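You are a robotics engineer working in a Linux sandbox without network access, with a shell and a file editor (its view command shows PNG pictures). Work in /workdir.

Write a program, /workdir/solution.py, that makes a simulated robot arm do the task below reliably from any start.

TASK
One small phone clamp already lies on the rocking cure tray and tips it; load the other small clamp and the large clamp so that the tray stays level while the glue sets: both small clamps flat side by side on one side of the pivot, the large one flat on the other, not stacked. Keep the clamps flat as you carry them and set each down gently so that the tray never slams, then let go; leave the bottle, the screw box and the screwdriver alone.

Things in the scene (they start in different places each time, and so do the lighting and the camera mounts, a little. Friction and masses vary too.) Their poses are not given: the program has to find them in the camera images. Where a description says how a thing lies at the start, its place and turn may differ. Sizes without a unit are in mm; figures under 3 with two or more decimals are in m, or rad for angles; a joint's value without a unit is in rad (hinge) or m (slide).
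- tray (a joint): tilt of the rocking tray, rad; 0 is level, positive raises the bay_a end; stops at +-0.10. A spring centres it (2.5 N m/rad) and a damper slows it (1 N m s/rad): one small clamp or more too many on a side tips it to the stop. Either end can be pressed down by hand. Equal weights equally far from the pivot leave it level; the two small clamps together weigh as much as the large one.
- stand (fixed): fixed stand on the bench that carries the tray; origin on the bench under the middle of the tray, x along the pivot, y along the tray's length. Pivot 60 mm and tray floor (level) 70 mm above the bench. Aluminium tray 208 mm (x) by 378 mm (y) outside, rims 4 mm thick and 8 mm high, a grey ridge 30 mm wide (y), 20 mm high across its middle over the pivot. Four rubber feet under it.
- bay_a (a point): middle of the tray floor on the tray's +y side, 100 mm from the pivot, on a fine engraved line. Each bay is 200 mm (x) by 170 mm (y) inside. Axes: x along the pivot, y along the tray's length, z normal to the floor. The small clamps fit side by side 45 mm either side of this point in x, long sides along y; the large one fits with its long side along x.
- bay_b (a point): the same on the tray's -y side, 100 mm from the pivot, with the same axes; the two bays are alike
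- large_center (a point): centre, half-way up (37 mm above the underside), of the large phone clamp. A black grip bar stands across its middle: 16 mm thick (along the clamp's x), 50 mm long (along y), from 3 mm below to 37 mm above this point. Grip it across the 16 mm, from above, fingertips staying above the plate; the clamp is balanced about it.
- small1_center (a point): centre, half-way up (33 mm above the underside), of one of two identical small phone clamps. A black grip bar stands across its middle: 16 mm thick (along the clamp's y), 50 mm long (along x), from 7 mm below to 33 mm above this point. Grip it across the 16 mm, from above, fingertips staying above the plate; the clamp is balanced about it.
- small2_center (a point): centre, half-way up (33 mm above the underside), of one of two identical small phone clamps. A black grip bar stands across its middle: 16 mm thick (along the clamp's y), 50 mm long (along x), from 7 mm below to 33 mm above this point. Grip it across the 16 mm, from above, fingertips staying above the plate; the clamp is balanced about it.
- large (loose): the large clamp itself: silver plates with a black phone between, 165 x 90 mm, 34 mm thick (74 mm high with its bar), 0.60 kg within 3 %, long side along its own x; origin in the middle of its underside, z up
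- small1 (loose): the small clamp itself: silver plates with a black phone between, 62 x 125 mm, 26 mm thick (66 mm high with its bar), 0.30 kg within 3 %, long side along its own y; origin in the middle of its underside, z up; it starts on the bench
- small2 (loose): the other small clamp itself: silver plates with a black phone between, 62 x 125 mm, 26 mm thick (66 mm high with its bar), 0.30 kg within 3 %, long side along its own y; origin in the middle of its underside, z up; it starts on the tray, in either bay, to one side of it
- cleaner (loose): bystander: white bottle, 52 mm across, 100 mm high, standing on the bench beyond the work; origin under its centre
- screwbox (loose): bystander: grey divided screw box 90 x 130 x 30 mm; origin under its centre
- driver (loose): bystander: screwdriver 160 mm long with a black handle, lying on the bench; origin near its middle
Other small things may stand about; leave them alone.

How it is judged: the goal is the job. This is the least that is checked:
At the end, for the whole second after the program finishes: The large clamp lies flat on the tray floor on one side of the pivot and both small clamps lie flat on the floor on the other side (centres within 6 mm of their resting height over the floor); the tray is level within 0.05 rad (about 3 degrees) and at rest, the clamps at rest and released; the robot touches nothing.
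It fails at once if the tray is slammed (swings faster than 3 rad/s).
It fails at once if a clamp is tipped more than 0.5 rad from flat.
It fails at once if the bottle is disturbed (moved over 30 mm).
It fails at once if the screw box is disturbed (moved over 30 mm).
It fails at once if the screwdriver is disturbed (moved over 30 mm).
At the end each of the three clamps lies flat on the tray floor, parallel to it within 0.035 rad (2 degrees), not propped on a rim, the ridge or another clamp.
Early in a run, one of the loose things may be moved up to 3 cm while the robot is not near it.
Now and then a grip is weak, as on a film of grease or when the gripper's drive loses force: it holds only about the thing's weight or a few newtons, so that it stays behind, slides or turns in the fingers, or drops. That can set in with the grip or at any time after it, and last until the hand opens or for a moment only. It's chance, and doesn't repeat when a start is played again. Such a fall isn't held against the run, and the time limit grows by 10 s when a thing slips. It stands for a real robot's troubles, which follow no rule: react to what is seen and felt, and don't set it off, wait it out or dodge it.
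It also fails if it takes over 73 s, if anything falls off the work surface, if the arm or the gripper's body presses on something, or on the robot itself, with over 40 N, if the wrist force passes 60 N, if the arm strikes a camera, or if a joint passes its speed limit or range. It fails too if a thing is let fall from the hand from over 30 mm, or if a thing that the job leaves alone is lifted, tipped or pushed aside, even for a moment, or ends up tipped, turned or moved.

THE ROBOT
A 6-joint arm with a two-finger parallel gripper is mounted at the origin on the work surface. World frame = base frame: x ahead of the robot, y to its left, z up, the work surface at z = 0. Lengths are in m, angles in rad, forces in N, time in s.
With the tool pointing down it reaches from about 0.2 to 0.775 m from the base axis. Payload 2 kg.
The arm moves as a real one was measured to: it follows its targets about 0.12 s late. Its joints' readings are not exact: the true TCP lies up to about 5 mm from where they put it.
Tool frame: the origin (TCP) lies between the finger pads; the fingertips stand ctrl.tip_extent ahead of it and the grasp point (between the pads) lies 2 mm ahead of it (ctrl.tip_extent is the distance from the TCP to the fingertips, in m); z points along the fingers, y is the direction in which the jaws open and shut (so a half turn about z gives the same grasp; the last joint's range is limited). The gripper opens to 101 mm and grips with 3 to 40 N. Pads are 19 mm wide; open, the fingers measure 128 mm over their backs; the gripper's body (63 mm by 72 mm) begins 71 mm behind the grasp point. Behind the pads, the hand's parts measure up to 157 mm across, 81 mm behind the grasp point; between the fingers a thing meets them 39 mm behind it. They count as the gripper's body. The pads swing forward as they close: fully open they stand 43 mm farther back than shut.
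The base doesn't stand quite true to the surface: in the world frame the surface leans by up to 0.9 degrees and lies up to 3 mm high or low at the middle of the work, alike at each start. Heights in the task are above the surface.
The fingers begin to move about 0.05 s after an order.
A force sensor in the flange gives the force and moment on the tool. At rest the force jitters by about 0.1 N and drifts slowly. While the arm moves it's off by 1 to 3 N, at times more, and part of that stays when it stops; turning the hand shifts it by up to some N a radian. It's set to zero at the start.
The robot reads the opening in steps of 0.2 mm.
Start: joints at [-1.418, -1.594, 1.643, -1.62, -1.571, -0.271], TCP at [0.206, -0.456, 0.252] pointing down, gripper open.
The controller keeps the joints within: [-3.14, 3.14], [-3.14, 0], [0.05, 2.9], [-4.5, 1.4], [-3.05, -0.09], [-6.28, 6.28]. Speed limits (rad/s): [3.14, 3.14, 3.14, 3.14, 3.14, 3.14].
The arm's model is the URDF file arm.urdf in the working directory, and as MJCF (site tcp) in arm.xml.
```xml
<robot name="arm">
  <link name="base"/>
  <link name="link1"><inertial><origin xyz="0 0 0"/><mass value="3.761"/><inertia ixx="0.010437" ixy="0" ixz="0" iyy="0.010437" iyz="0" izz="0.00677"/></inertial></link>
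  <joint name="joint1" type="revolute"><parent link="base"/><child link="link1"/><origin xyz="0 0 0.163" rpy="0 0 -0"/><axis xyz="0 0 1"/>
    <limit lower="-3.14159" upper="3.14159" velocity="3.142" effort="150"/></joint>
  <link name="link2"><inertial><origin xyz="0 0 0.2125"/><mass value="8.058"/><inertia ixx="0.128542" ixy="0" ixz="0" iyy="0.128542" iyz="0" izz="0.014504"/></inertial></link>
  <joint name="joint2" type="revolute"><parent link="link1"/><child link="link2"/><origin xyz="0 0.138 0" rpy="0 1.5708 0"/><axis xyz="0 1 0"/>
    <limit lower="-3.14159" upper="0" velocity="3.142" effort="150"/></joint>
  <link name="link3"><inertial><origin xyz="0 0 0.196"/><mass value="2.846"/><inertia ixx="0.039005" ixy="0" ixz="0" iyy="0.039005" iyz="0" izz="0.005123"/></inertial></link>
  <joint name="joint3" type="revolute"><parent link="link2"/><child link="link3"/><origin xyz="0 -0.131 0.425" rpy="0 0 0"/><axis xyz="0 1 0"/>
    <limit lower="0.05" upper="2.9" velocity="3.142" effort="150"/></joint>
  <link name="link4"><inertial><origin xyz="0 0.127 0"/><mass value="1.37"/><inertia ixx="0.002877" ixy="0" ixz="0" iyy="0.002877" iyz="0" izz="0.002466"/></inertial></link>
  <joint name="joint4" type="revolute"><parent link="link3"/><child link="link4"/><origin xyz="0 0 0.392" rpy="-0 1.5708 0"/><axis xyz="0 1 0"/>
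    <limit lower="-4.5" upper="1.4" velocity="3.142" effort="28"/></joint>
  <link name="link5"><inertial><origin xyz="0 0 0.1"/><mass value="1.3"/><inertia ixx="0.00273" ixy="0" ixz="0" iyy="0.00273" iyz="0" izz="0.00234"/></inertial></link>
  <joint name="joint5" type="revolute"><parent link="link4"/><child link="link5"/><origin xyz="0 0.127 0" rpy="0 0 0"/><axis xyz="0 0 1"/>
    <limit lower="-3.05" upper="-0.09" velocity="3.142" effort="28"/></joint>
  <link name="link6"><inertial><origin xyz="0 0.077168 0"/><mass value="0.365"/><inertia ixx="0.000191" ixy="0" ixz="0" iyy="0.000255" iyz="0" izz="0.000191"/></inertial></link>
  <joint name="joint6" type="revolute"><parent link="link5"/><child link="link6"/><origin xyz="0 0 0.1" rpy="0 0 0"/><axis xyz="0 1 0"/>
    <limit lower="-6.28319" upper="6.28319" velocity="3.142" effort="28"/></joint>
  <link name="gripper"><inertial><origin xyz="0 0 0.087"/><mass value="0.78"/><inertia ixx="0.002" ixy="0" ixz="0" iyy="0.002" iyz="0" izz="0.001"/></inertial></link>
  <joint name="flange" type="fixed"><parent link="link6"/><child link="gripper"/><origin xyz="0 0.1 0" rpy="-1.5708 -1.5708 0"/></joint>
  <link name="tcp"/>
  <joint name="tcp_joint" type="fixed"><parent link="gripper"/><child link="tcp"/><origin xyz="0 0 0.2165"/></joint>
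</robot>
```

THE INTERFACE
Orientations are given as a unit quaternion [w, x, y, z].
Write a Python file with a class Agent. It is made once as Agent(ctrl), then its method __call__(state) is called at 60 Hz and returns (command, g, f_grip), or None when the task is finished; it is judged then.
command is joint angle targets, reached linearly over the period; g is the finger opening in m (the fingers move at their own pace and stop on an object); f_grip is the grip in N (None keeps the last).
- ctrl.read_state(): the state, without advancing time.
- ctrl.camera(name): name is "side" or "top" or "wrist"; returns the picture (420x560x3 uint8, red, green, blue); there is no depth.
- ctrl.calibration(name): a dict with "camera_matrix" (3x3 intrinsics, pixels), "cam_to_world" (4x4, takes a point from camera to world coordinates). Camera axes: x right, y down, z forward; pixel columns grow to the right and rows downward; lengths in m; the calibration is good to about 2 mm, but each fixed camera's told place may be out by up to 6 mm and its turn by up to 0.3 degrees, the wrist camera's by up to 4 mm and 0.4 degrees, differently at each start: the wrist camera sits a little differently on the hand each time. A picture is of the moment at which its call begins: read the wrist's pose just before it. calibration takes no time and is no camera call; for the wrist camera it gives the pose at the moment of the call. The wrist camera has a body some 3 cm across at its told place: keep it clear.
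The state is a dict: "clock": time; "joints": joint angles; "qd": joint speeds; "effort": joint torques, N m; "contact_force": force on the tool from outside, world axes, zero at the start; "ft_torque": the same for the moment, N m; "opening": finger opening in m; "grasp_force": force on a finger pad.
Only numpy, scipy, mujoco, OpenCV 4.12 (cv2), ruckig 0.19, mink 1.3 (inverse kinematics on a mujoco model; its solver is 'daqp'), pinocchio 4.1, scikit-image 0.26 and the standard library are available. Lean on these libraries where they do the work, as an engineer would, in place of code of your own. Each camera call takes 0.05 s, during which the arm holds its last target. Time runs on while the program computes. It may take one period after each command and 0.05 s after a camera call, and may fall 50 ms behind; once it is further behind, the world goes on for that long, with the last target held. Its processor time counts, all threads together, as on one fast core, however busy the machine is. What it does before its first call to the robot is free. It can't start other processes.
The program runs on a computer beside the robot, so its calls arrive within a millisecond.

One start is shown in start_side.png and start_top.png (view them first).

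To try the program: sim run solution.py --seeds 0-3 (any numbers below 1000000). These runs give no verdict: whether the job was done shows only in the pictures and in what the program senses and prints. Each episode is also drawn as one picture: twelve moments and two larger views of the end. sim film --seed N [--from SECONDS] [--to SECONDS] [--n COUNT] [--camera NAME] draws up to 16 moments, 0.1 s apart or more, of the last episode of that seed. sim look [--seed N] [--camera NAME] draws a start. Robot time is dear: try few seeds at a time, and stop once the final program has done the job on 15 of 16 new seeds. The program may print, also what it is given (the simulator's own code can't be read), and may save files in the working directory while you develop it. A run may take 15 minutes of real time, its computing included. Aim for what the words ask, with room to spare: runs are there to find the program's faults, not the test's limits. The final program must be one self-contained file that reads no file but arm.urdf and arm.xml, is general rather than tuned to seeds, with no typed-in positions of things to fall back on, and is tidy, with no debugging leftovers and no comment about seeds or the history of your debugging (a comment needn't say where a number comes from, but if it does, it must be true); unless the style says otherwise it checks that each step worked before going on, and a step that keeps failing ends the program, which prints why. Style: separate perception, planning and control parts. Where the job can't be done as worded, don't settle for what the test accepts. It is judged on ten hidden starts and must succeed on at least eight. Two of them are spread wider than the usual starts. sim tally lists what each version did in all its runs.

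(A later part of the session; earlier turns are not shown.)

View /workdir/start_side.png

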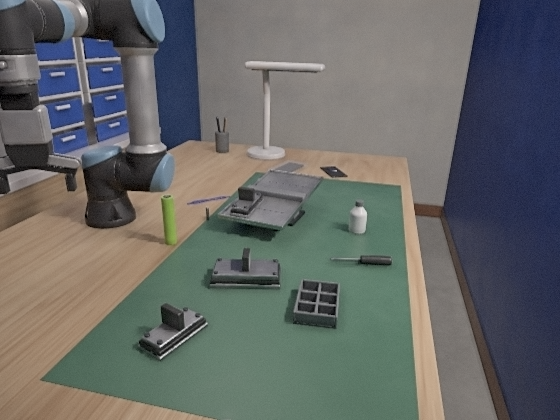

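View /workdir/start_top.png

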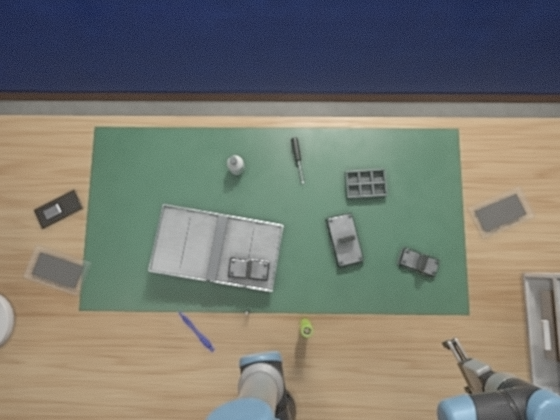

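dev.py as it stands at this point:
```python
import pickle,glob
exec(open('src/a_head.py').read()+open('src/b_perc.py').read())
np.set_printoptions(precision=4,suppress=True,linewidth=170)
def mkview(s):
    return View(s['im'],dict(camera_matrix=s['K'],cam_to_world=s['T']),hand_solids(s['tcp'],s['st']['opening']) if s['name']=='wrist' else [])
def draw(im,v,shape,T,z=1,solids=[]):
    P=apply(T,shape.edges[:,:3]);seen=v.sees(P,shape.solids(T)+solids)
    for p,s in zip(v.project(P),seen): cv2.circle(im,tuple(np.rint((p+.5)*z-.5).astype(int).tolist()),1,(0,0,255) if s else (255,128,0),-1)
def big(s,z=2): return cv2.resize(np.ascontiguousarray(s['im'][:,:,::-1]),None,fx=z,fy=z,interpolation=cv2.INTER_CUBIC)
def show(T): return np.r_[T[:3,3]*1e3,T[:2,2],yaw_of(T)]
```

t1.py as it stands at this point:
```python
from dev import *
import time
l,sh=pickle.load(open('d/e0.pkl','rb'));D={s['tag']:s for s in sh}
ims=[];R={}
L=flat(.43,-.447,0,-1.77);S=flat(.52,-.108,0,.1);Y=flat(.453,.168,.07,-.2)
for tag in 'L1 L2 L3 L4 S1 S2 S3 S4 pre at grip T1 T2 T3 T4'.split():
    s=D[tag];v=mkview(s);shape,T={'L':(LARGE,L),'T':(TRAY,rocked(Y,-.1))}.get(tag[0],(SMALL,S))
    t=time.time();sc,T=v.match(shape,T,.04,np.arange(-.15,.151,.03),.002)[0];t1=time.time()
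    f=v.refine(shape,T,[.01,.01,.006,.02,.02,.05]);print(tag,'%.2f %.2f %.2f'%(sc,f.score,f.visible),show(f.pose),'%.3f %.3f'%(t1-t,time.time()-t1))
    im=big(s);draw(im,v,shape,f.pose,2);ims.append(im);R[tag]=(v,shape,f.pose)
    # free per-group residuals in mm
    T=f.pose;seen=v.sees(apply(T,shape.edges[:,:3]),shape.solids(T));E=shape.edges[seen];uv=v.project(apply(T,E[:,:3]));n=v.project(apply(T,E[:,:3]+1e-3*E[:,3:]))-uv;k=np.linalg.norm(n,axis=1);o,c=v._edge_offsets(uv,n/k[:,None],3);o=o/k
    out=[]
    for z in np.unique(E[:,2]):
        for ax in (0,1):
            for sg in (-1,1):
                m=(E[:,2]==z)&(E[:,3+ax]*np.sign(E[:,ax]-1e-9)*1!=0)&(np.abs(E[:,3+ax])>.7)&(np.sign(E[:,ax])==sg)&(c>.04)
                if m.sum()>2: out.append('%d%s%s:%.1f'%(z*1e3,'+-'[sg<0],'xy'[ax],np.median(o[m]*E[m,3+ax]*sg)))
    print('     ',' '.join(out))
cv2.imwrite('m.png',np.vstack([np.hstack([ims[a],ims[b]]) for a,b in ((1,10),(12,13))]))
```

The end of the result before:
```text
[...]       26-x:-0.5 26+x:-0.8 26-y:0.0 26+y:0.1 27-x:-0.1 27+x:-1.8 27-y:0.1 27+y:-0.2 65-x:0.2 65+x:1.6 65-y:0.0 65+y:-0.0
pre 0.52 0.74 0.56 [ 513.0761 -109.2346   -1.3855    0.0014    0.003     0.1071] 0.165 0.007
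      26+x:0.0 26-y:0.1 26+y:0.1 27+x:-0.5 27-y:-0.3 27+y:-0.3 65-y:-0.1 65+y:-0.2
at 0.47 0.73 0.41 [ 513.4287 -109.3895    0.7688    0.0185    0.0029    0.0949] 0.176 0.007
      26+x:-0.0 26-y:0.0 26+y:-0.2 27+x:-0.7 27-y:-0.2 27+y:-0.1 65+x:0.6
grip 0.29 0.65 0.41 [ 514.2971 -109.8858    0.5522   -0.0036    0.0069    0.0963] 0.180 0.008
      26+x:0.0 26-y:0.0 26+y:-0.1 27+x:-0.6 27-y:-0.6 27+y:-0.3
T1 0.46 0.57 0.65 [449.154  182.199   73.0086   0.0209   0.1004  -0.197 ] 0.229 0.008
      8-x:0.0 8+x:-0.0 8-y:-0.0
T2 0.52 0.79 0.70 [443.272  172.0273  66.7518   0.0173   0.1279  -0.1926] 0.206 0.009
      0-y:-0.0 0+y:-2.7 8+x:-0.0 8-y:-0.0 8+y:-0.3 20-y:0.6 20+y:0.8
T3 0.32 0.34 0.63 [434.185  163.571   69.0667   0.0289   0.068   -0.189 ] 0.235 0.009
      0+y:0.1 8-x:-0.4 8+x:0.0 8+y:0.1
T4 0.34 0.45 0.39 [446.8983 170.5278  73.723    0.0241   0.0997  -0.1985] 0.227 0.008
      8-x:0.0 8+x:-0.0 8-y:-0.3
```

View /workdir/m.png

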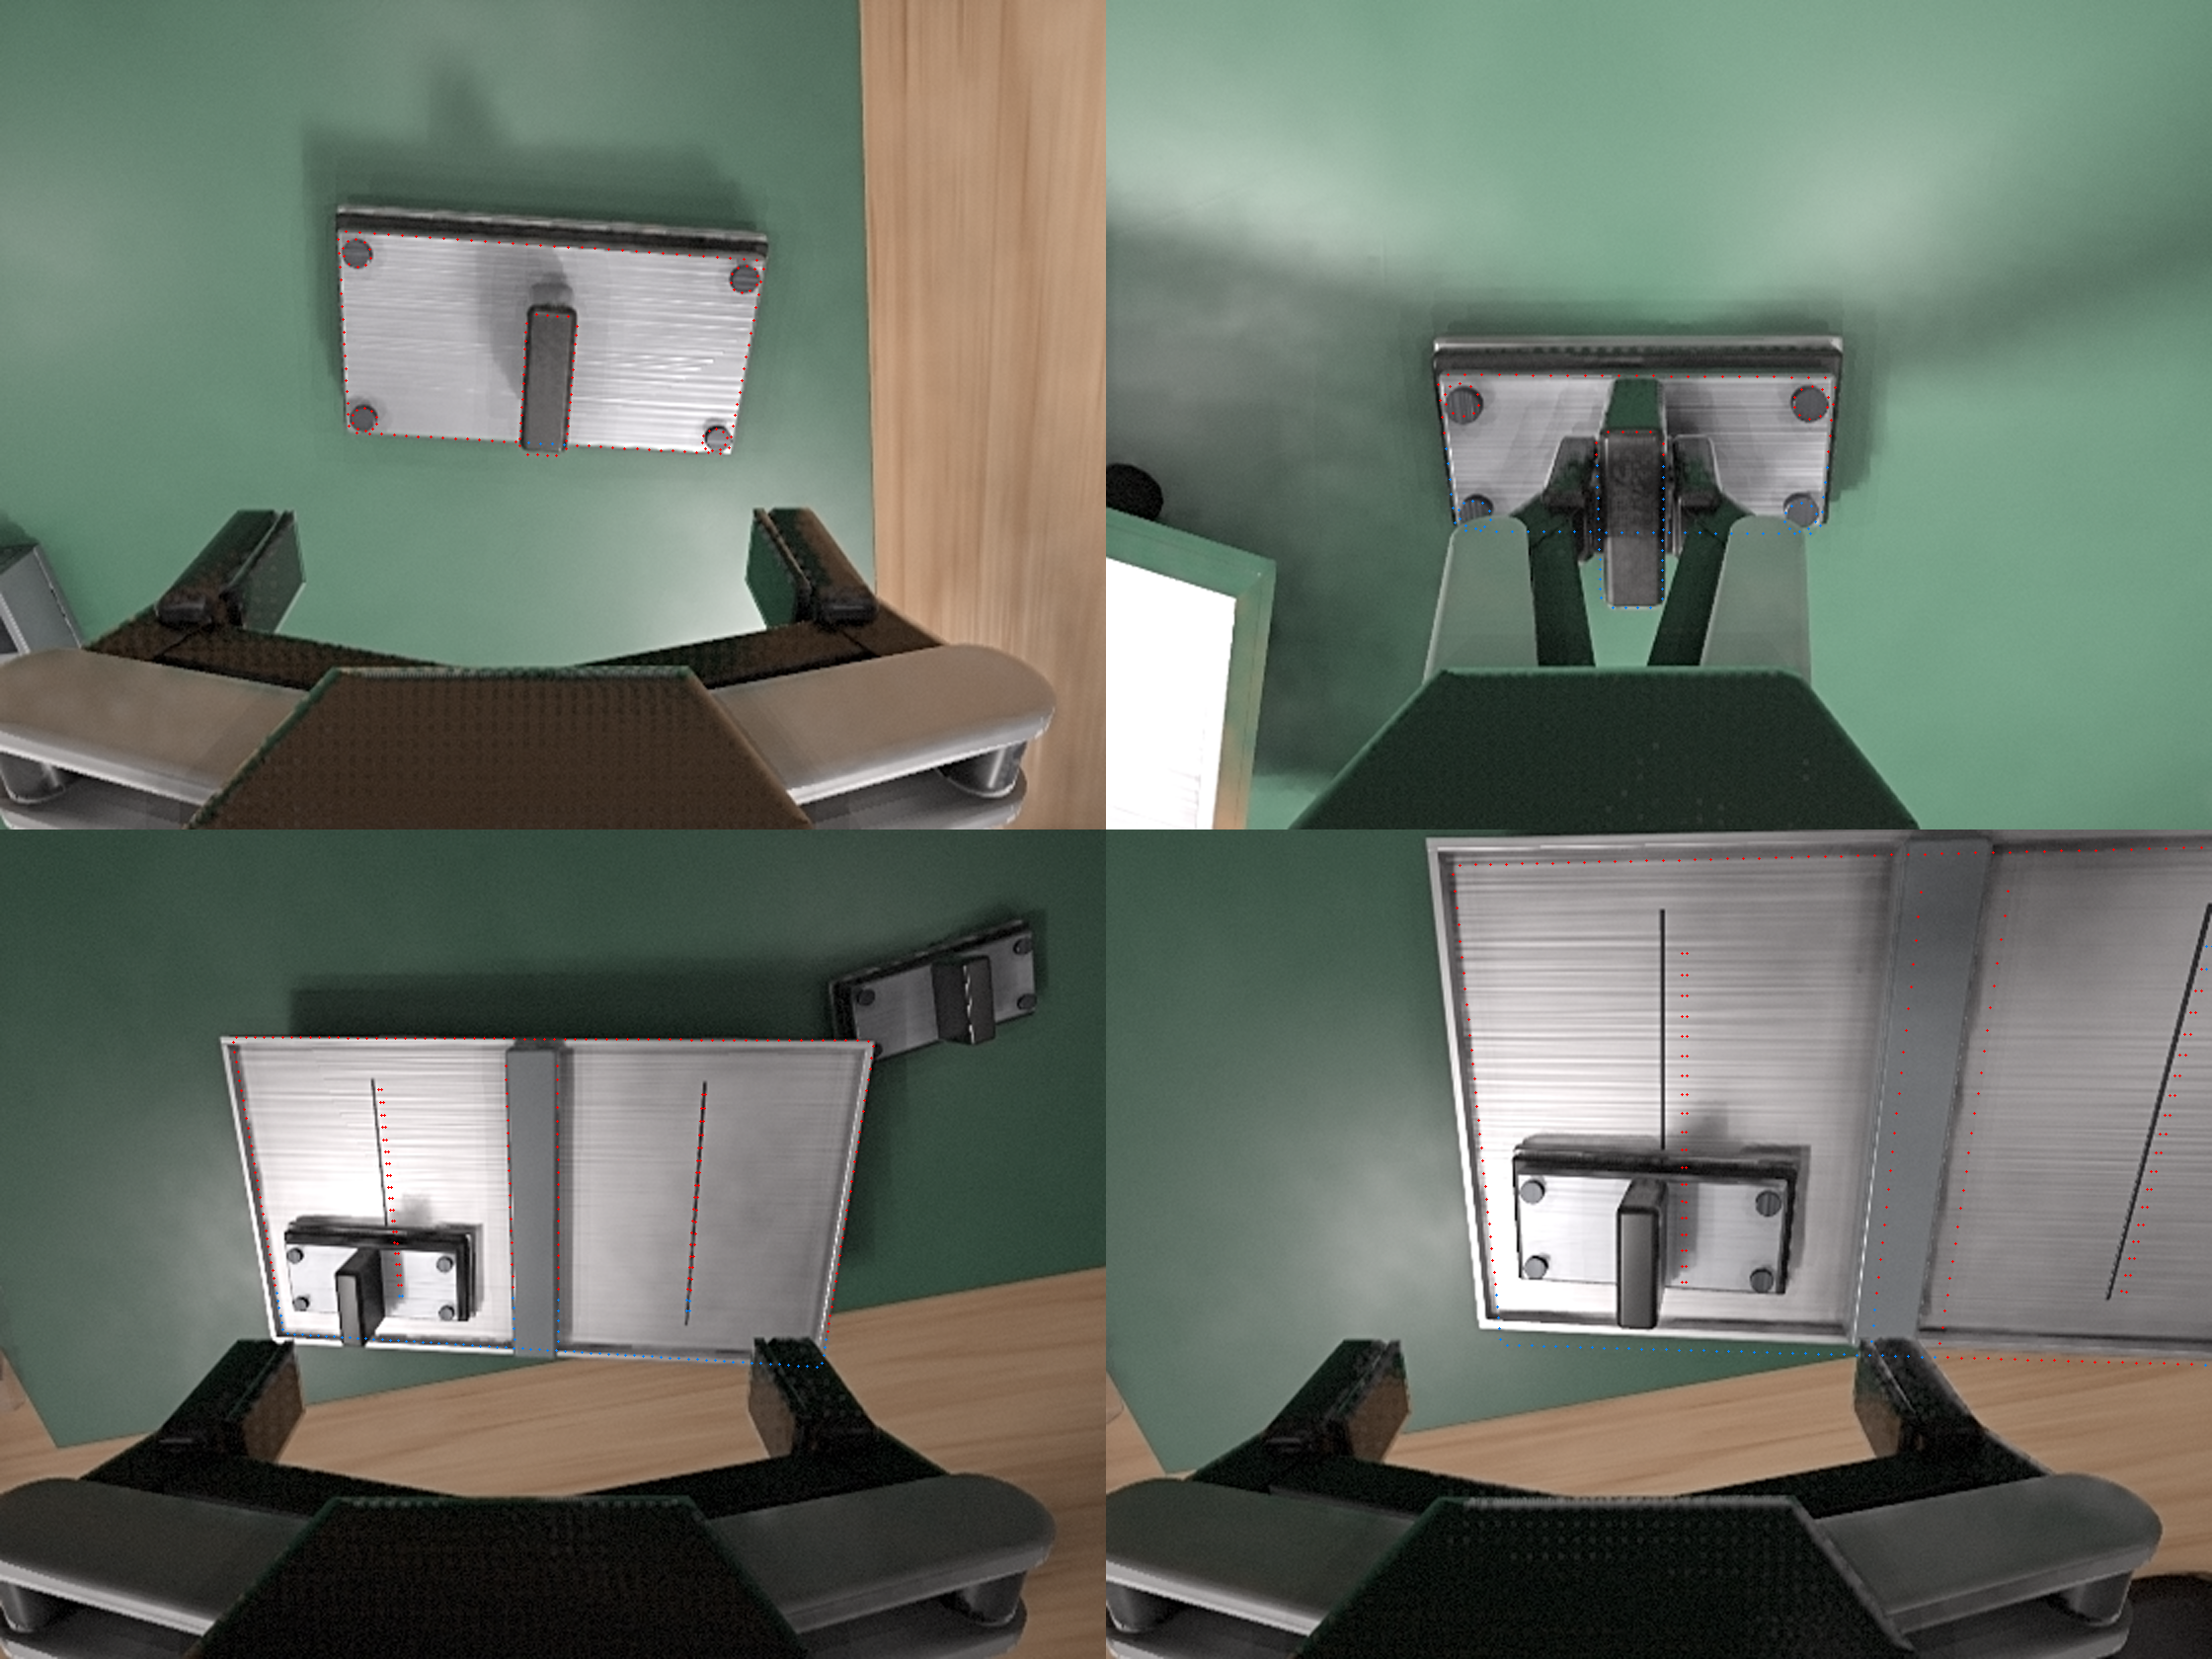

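```bash
cd /workdir; cat > t2.py <<'E'
from dev import *
from scipy.optimize import least_squares
l,sh=pickle.load(open('d/e0.pkl','rb'));D={s['tag']:s for s in sh}
L=flat(.43,-.447,0,-1.77);S=flat(.52,-.108,0,.1)
def edges(sp,p):
    return np.vstack([outline(sp.half-.005,sp.thickness,.005,-1)*np.r_[(sp.half-p[:2])/(sp.half-.005),1,1,1,1],outline(BAR_HALF,sp.height-p[6],.003,1)*np.r_[(BAR_HALF-p[7:9])/BAR_HALF,1,1,1,1]]+[dark_disc(i*(sp.half[0]-p[2]),j*(sp.half[1]-p[3]),sp.thickness+p[5],p[4]) for i in(-1,1) for j in (-1,1)])
for sp,T0,tags in ((LARGE,L,'L1 L2 L3 L4'),(SMALL,S,'S1 S2 S3 S4 pre at')):
    V=[mkview(D[t]) for t in tags.split()];p=np.array([5,5,12,12,5,2,1,0,0])*1e-3
    Ts=[v.refine(sp,v.match(sp,T0,.02,np.arange(-.09,.091,.03),.002)[0][1],[.01,.01,.006,.003,.003,.05]).pose for v in V]
    for it in range(6):
        E=edges(sp,p);obs=[]
        for v,T in zip(V,Ts):
            seen=v.sees(apply(T,E[:,:3]),[]);uv=v.project(apply(T,E[:,:3]));t=v.project(apply(T,E[:,:3]+1e-4*np.cross((0,0,1),E[:,3:])))-uv;n=np.c_[-t[:,1],t[:,0]]/np.linalg.norm(t,axis=1)[:,None]
            o,c=v._edge_offsets(uv,n,3);obs.append((uv+o[:,None]*n,n,seen&(c>.05)))
        def res(x):
            E=edges(sp,x[:9]*1e-3);r=[]
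            for i,(v,T,(u,n,m)) in enumerate(zip(V,Ts,obs)):
                d=x[9+6*i:15+6*i]*1e-3;X=T@pose(d[:3],d[3:]);r+=[((v.project(apply(X,E[:,:3]))-u)*n).sum(1)[m],X[:2,2]*60]
            return np.concatenate(r+[(x[6:9]-[1,0,0])*3])
        s=least_squares(res,np.r_[p*1e3,np.zeros(6*len(V))],loss='cauchy',f_scale=.4);p=s.x[:9]*1e-3
        Ts=[T@pose(s.x[9+6*i:12+6*i]*1e-3,s.x[12+6*i:15+6*i]*1e-3) for i,T in enumerate(Ts)]
    print(sp.name,p*1e3,np.median(abs(s.fun)));[print(show(T)) for T in Ts]
ims=[]
for s in (D['T2'],D['T3'],D['over'],sh[0]):
    im=s['im'].astype('f4');ims.append(((im.min(2)+4)/(im.max(2)+4)*255).astype('u1'))
cv2.imwrite('m.png',cv2.resize(np.vstack([np.hstack(ims[:2]),np.hstack(ims[2:])]),None,fx=1.6,fy=1.6))
E
python3 t2.py
```

View /workdir/m.png

```text
large [ 6.6674  6.6501 13.9149 13.6596  5.2346  1.7103  3.664  -0.0309  0.1864] 0.19711532433322843
[ 426.2606 -446.1781    7.6359   -0.0147    0.0119   -1.8366]
[ 425.32   -446.2057    6.9853   -0.0138    0.0154   -1.8366]
[ 422.388  -449.1456    8.9847    0.0019    0.0008   -1.8355]
[ 425.5585 -450.8911    7.6184    0.0013    0.0014   -1.8337]
small [ 6.0899  4.9474 13.5712 12.4202  5.4335  2.7723  1.0102 -0.6224  0.0419] 0.2611826348683346
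[ 520.027  -111.2947   -2.6389    0.0055    0.0021    0.1098]
[ 514.4831 -108.5482   -3.3845   -0.0005   -0.002     0.1121]
[ 518.7279 -103.2621   -2.8618   -0.0111    0.0053    0.1109]
[ 514.1274 -107.8279   -4.4568    0.0096   -0.0005    0.1112]
[ 514.2117 -108.9519   -1.8037    0.0016    0.0004    0.106 ]
[ 515.09   -109.3239    0.0271   -0.0072    0.0009    0.0974]
```

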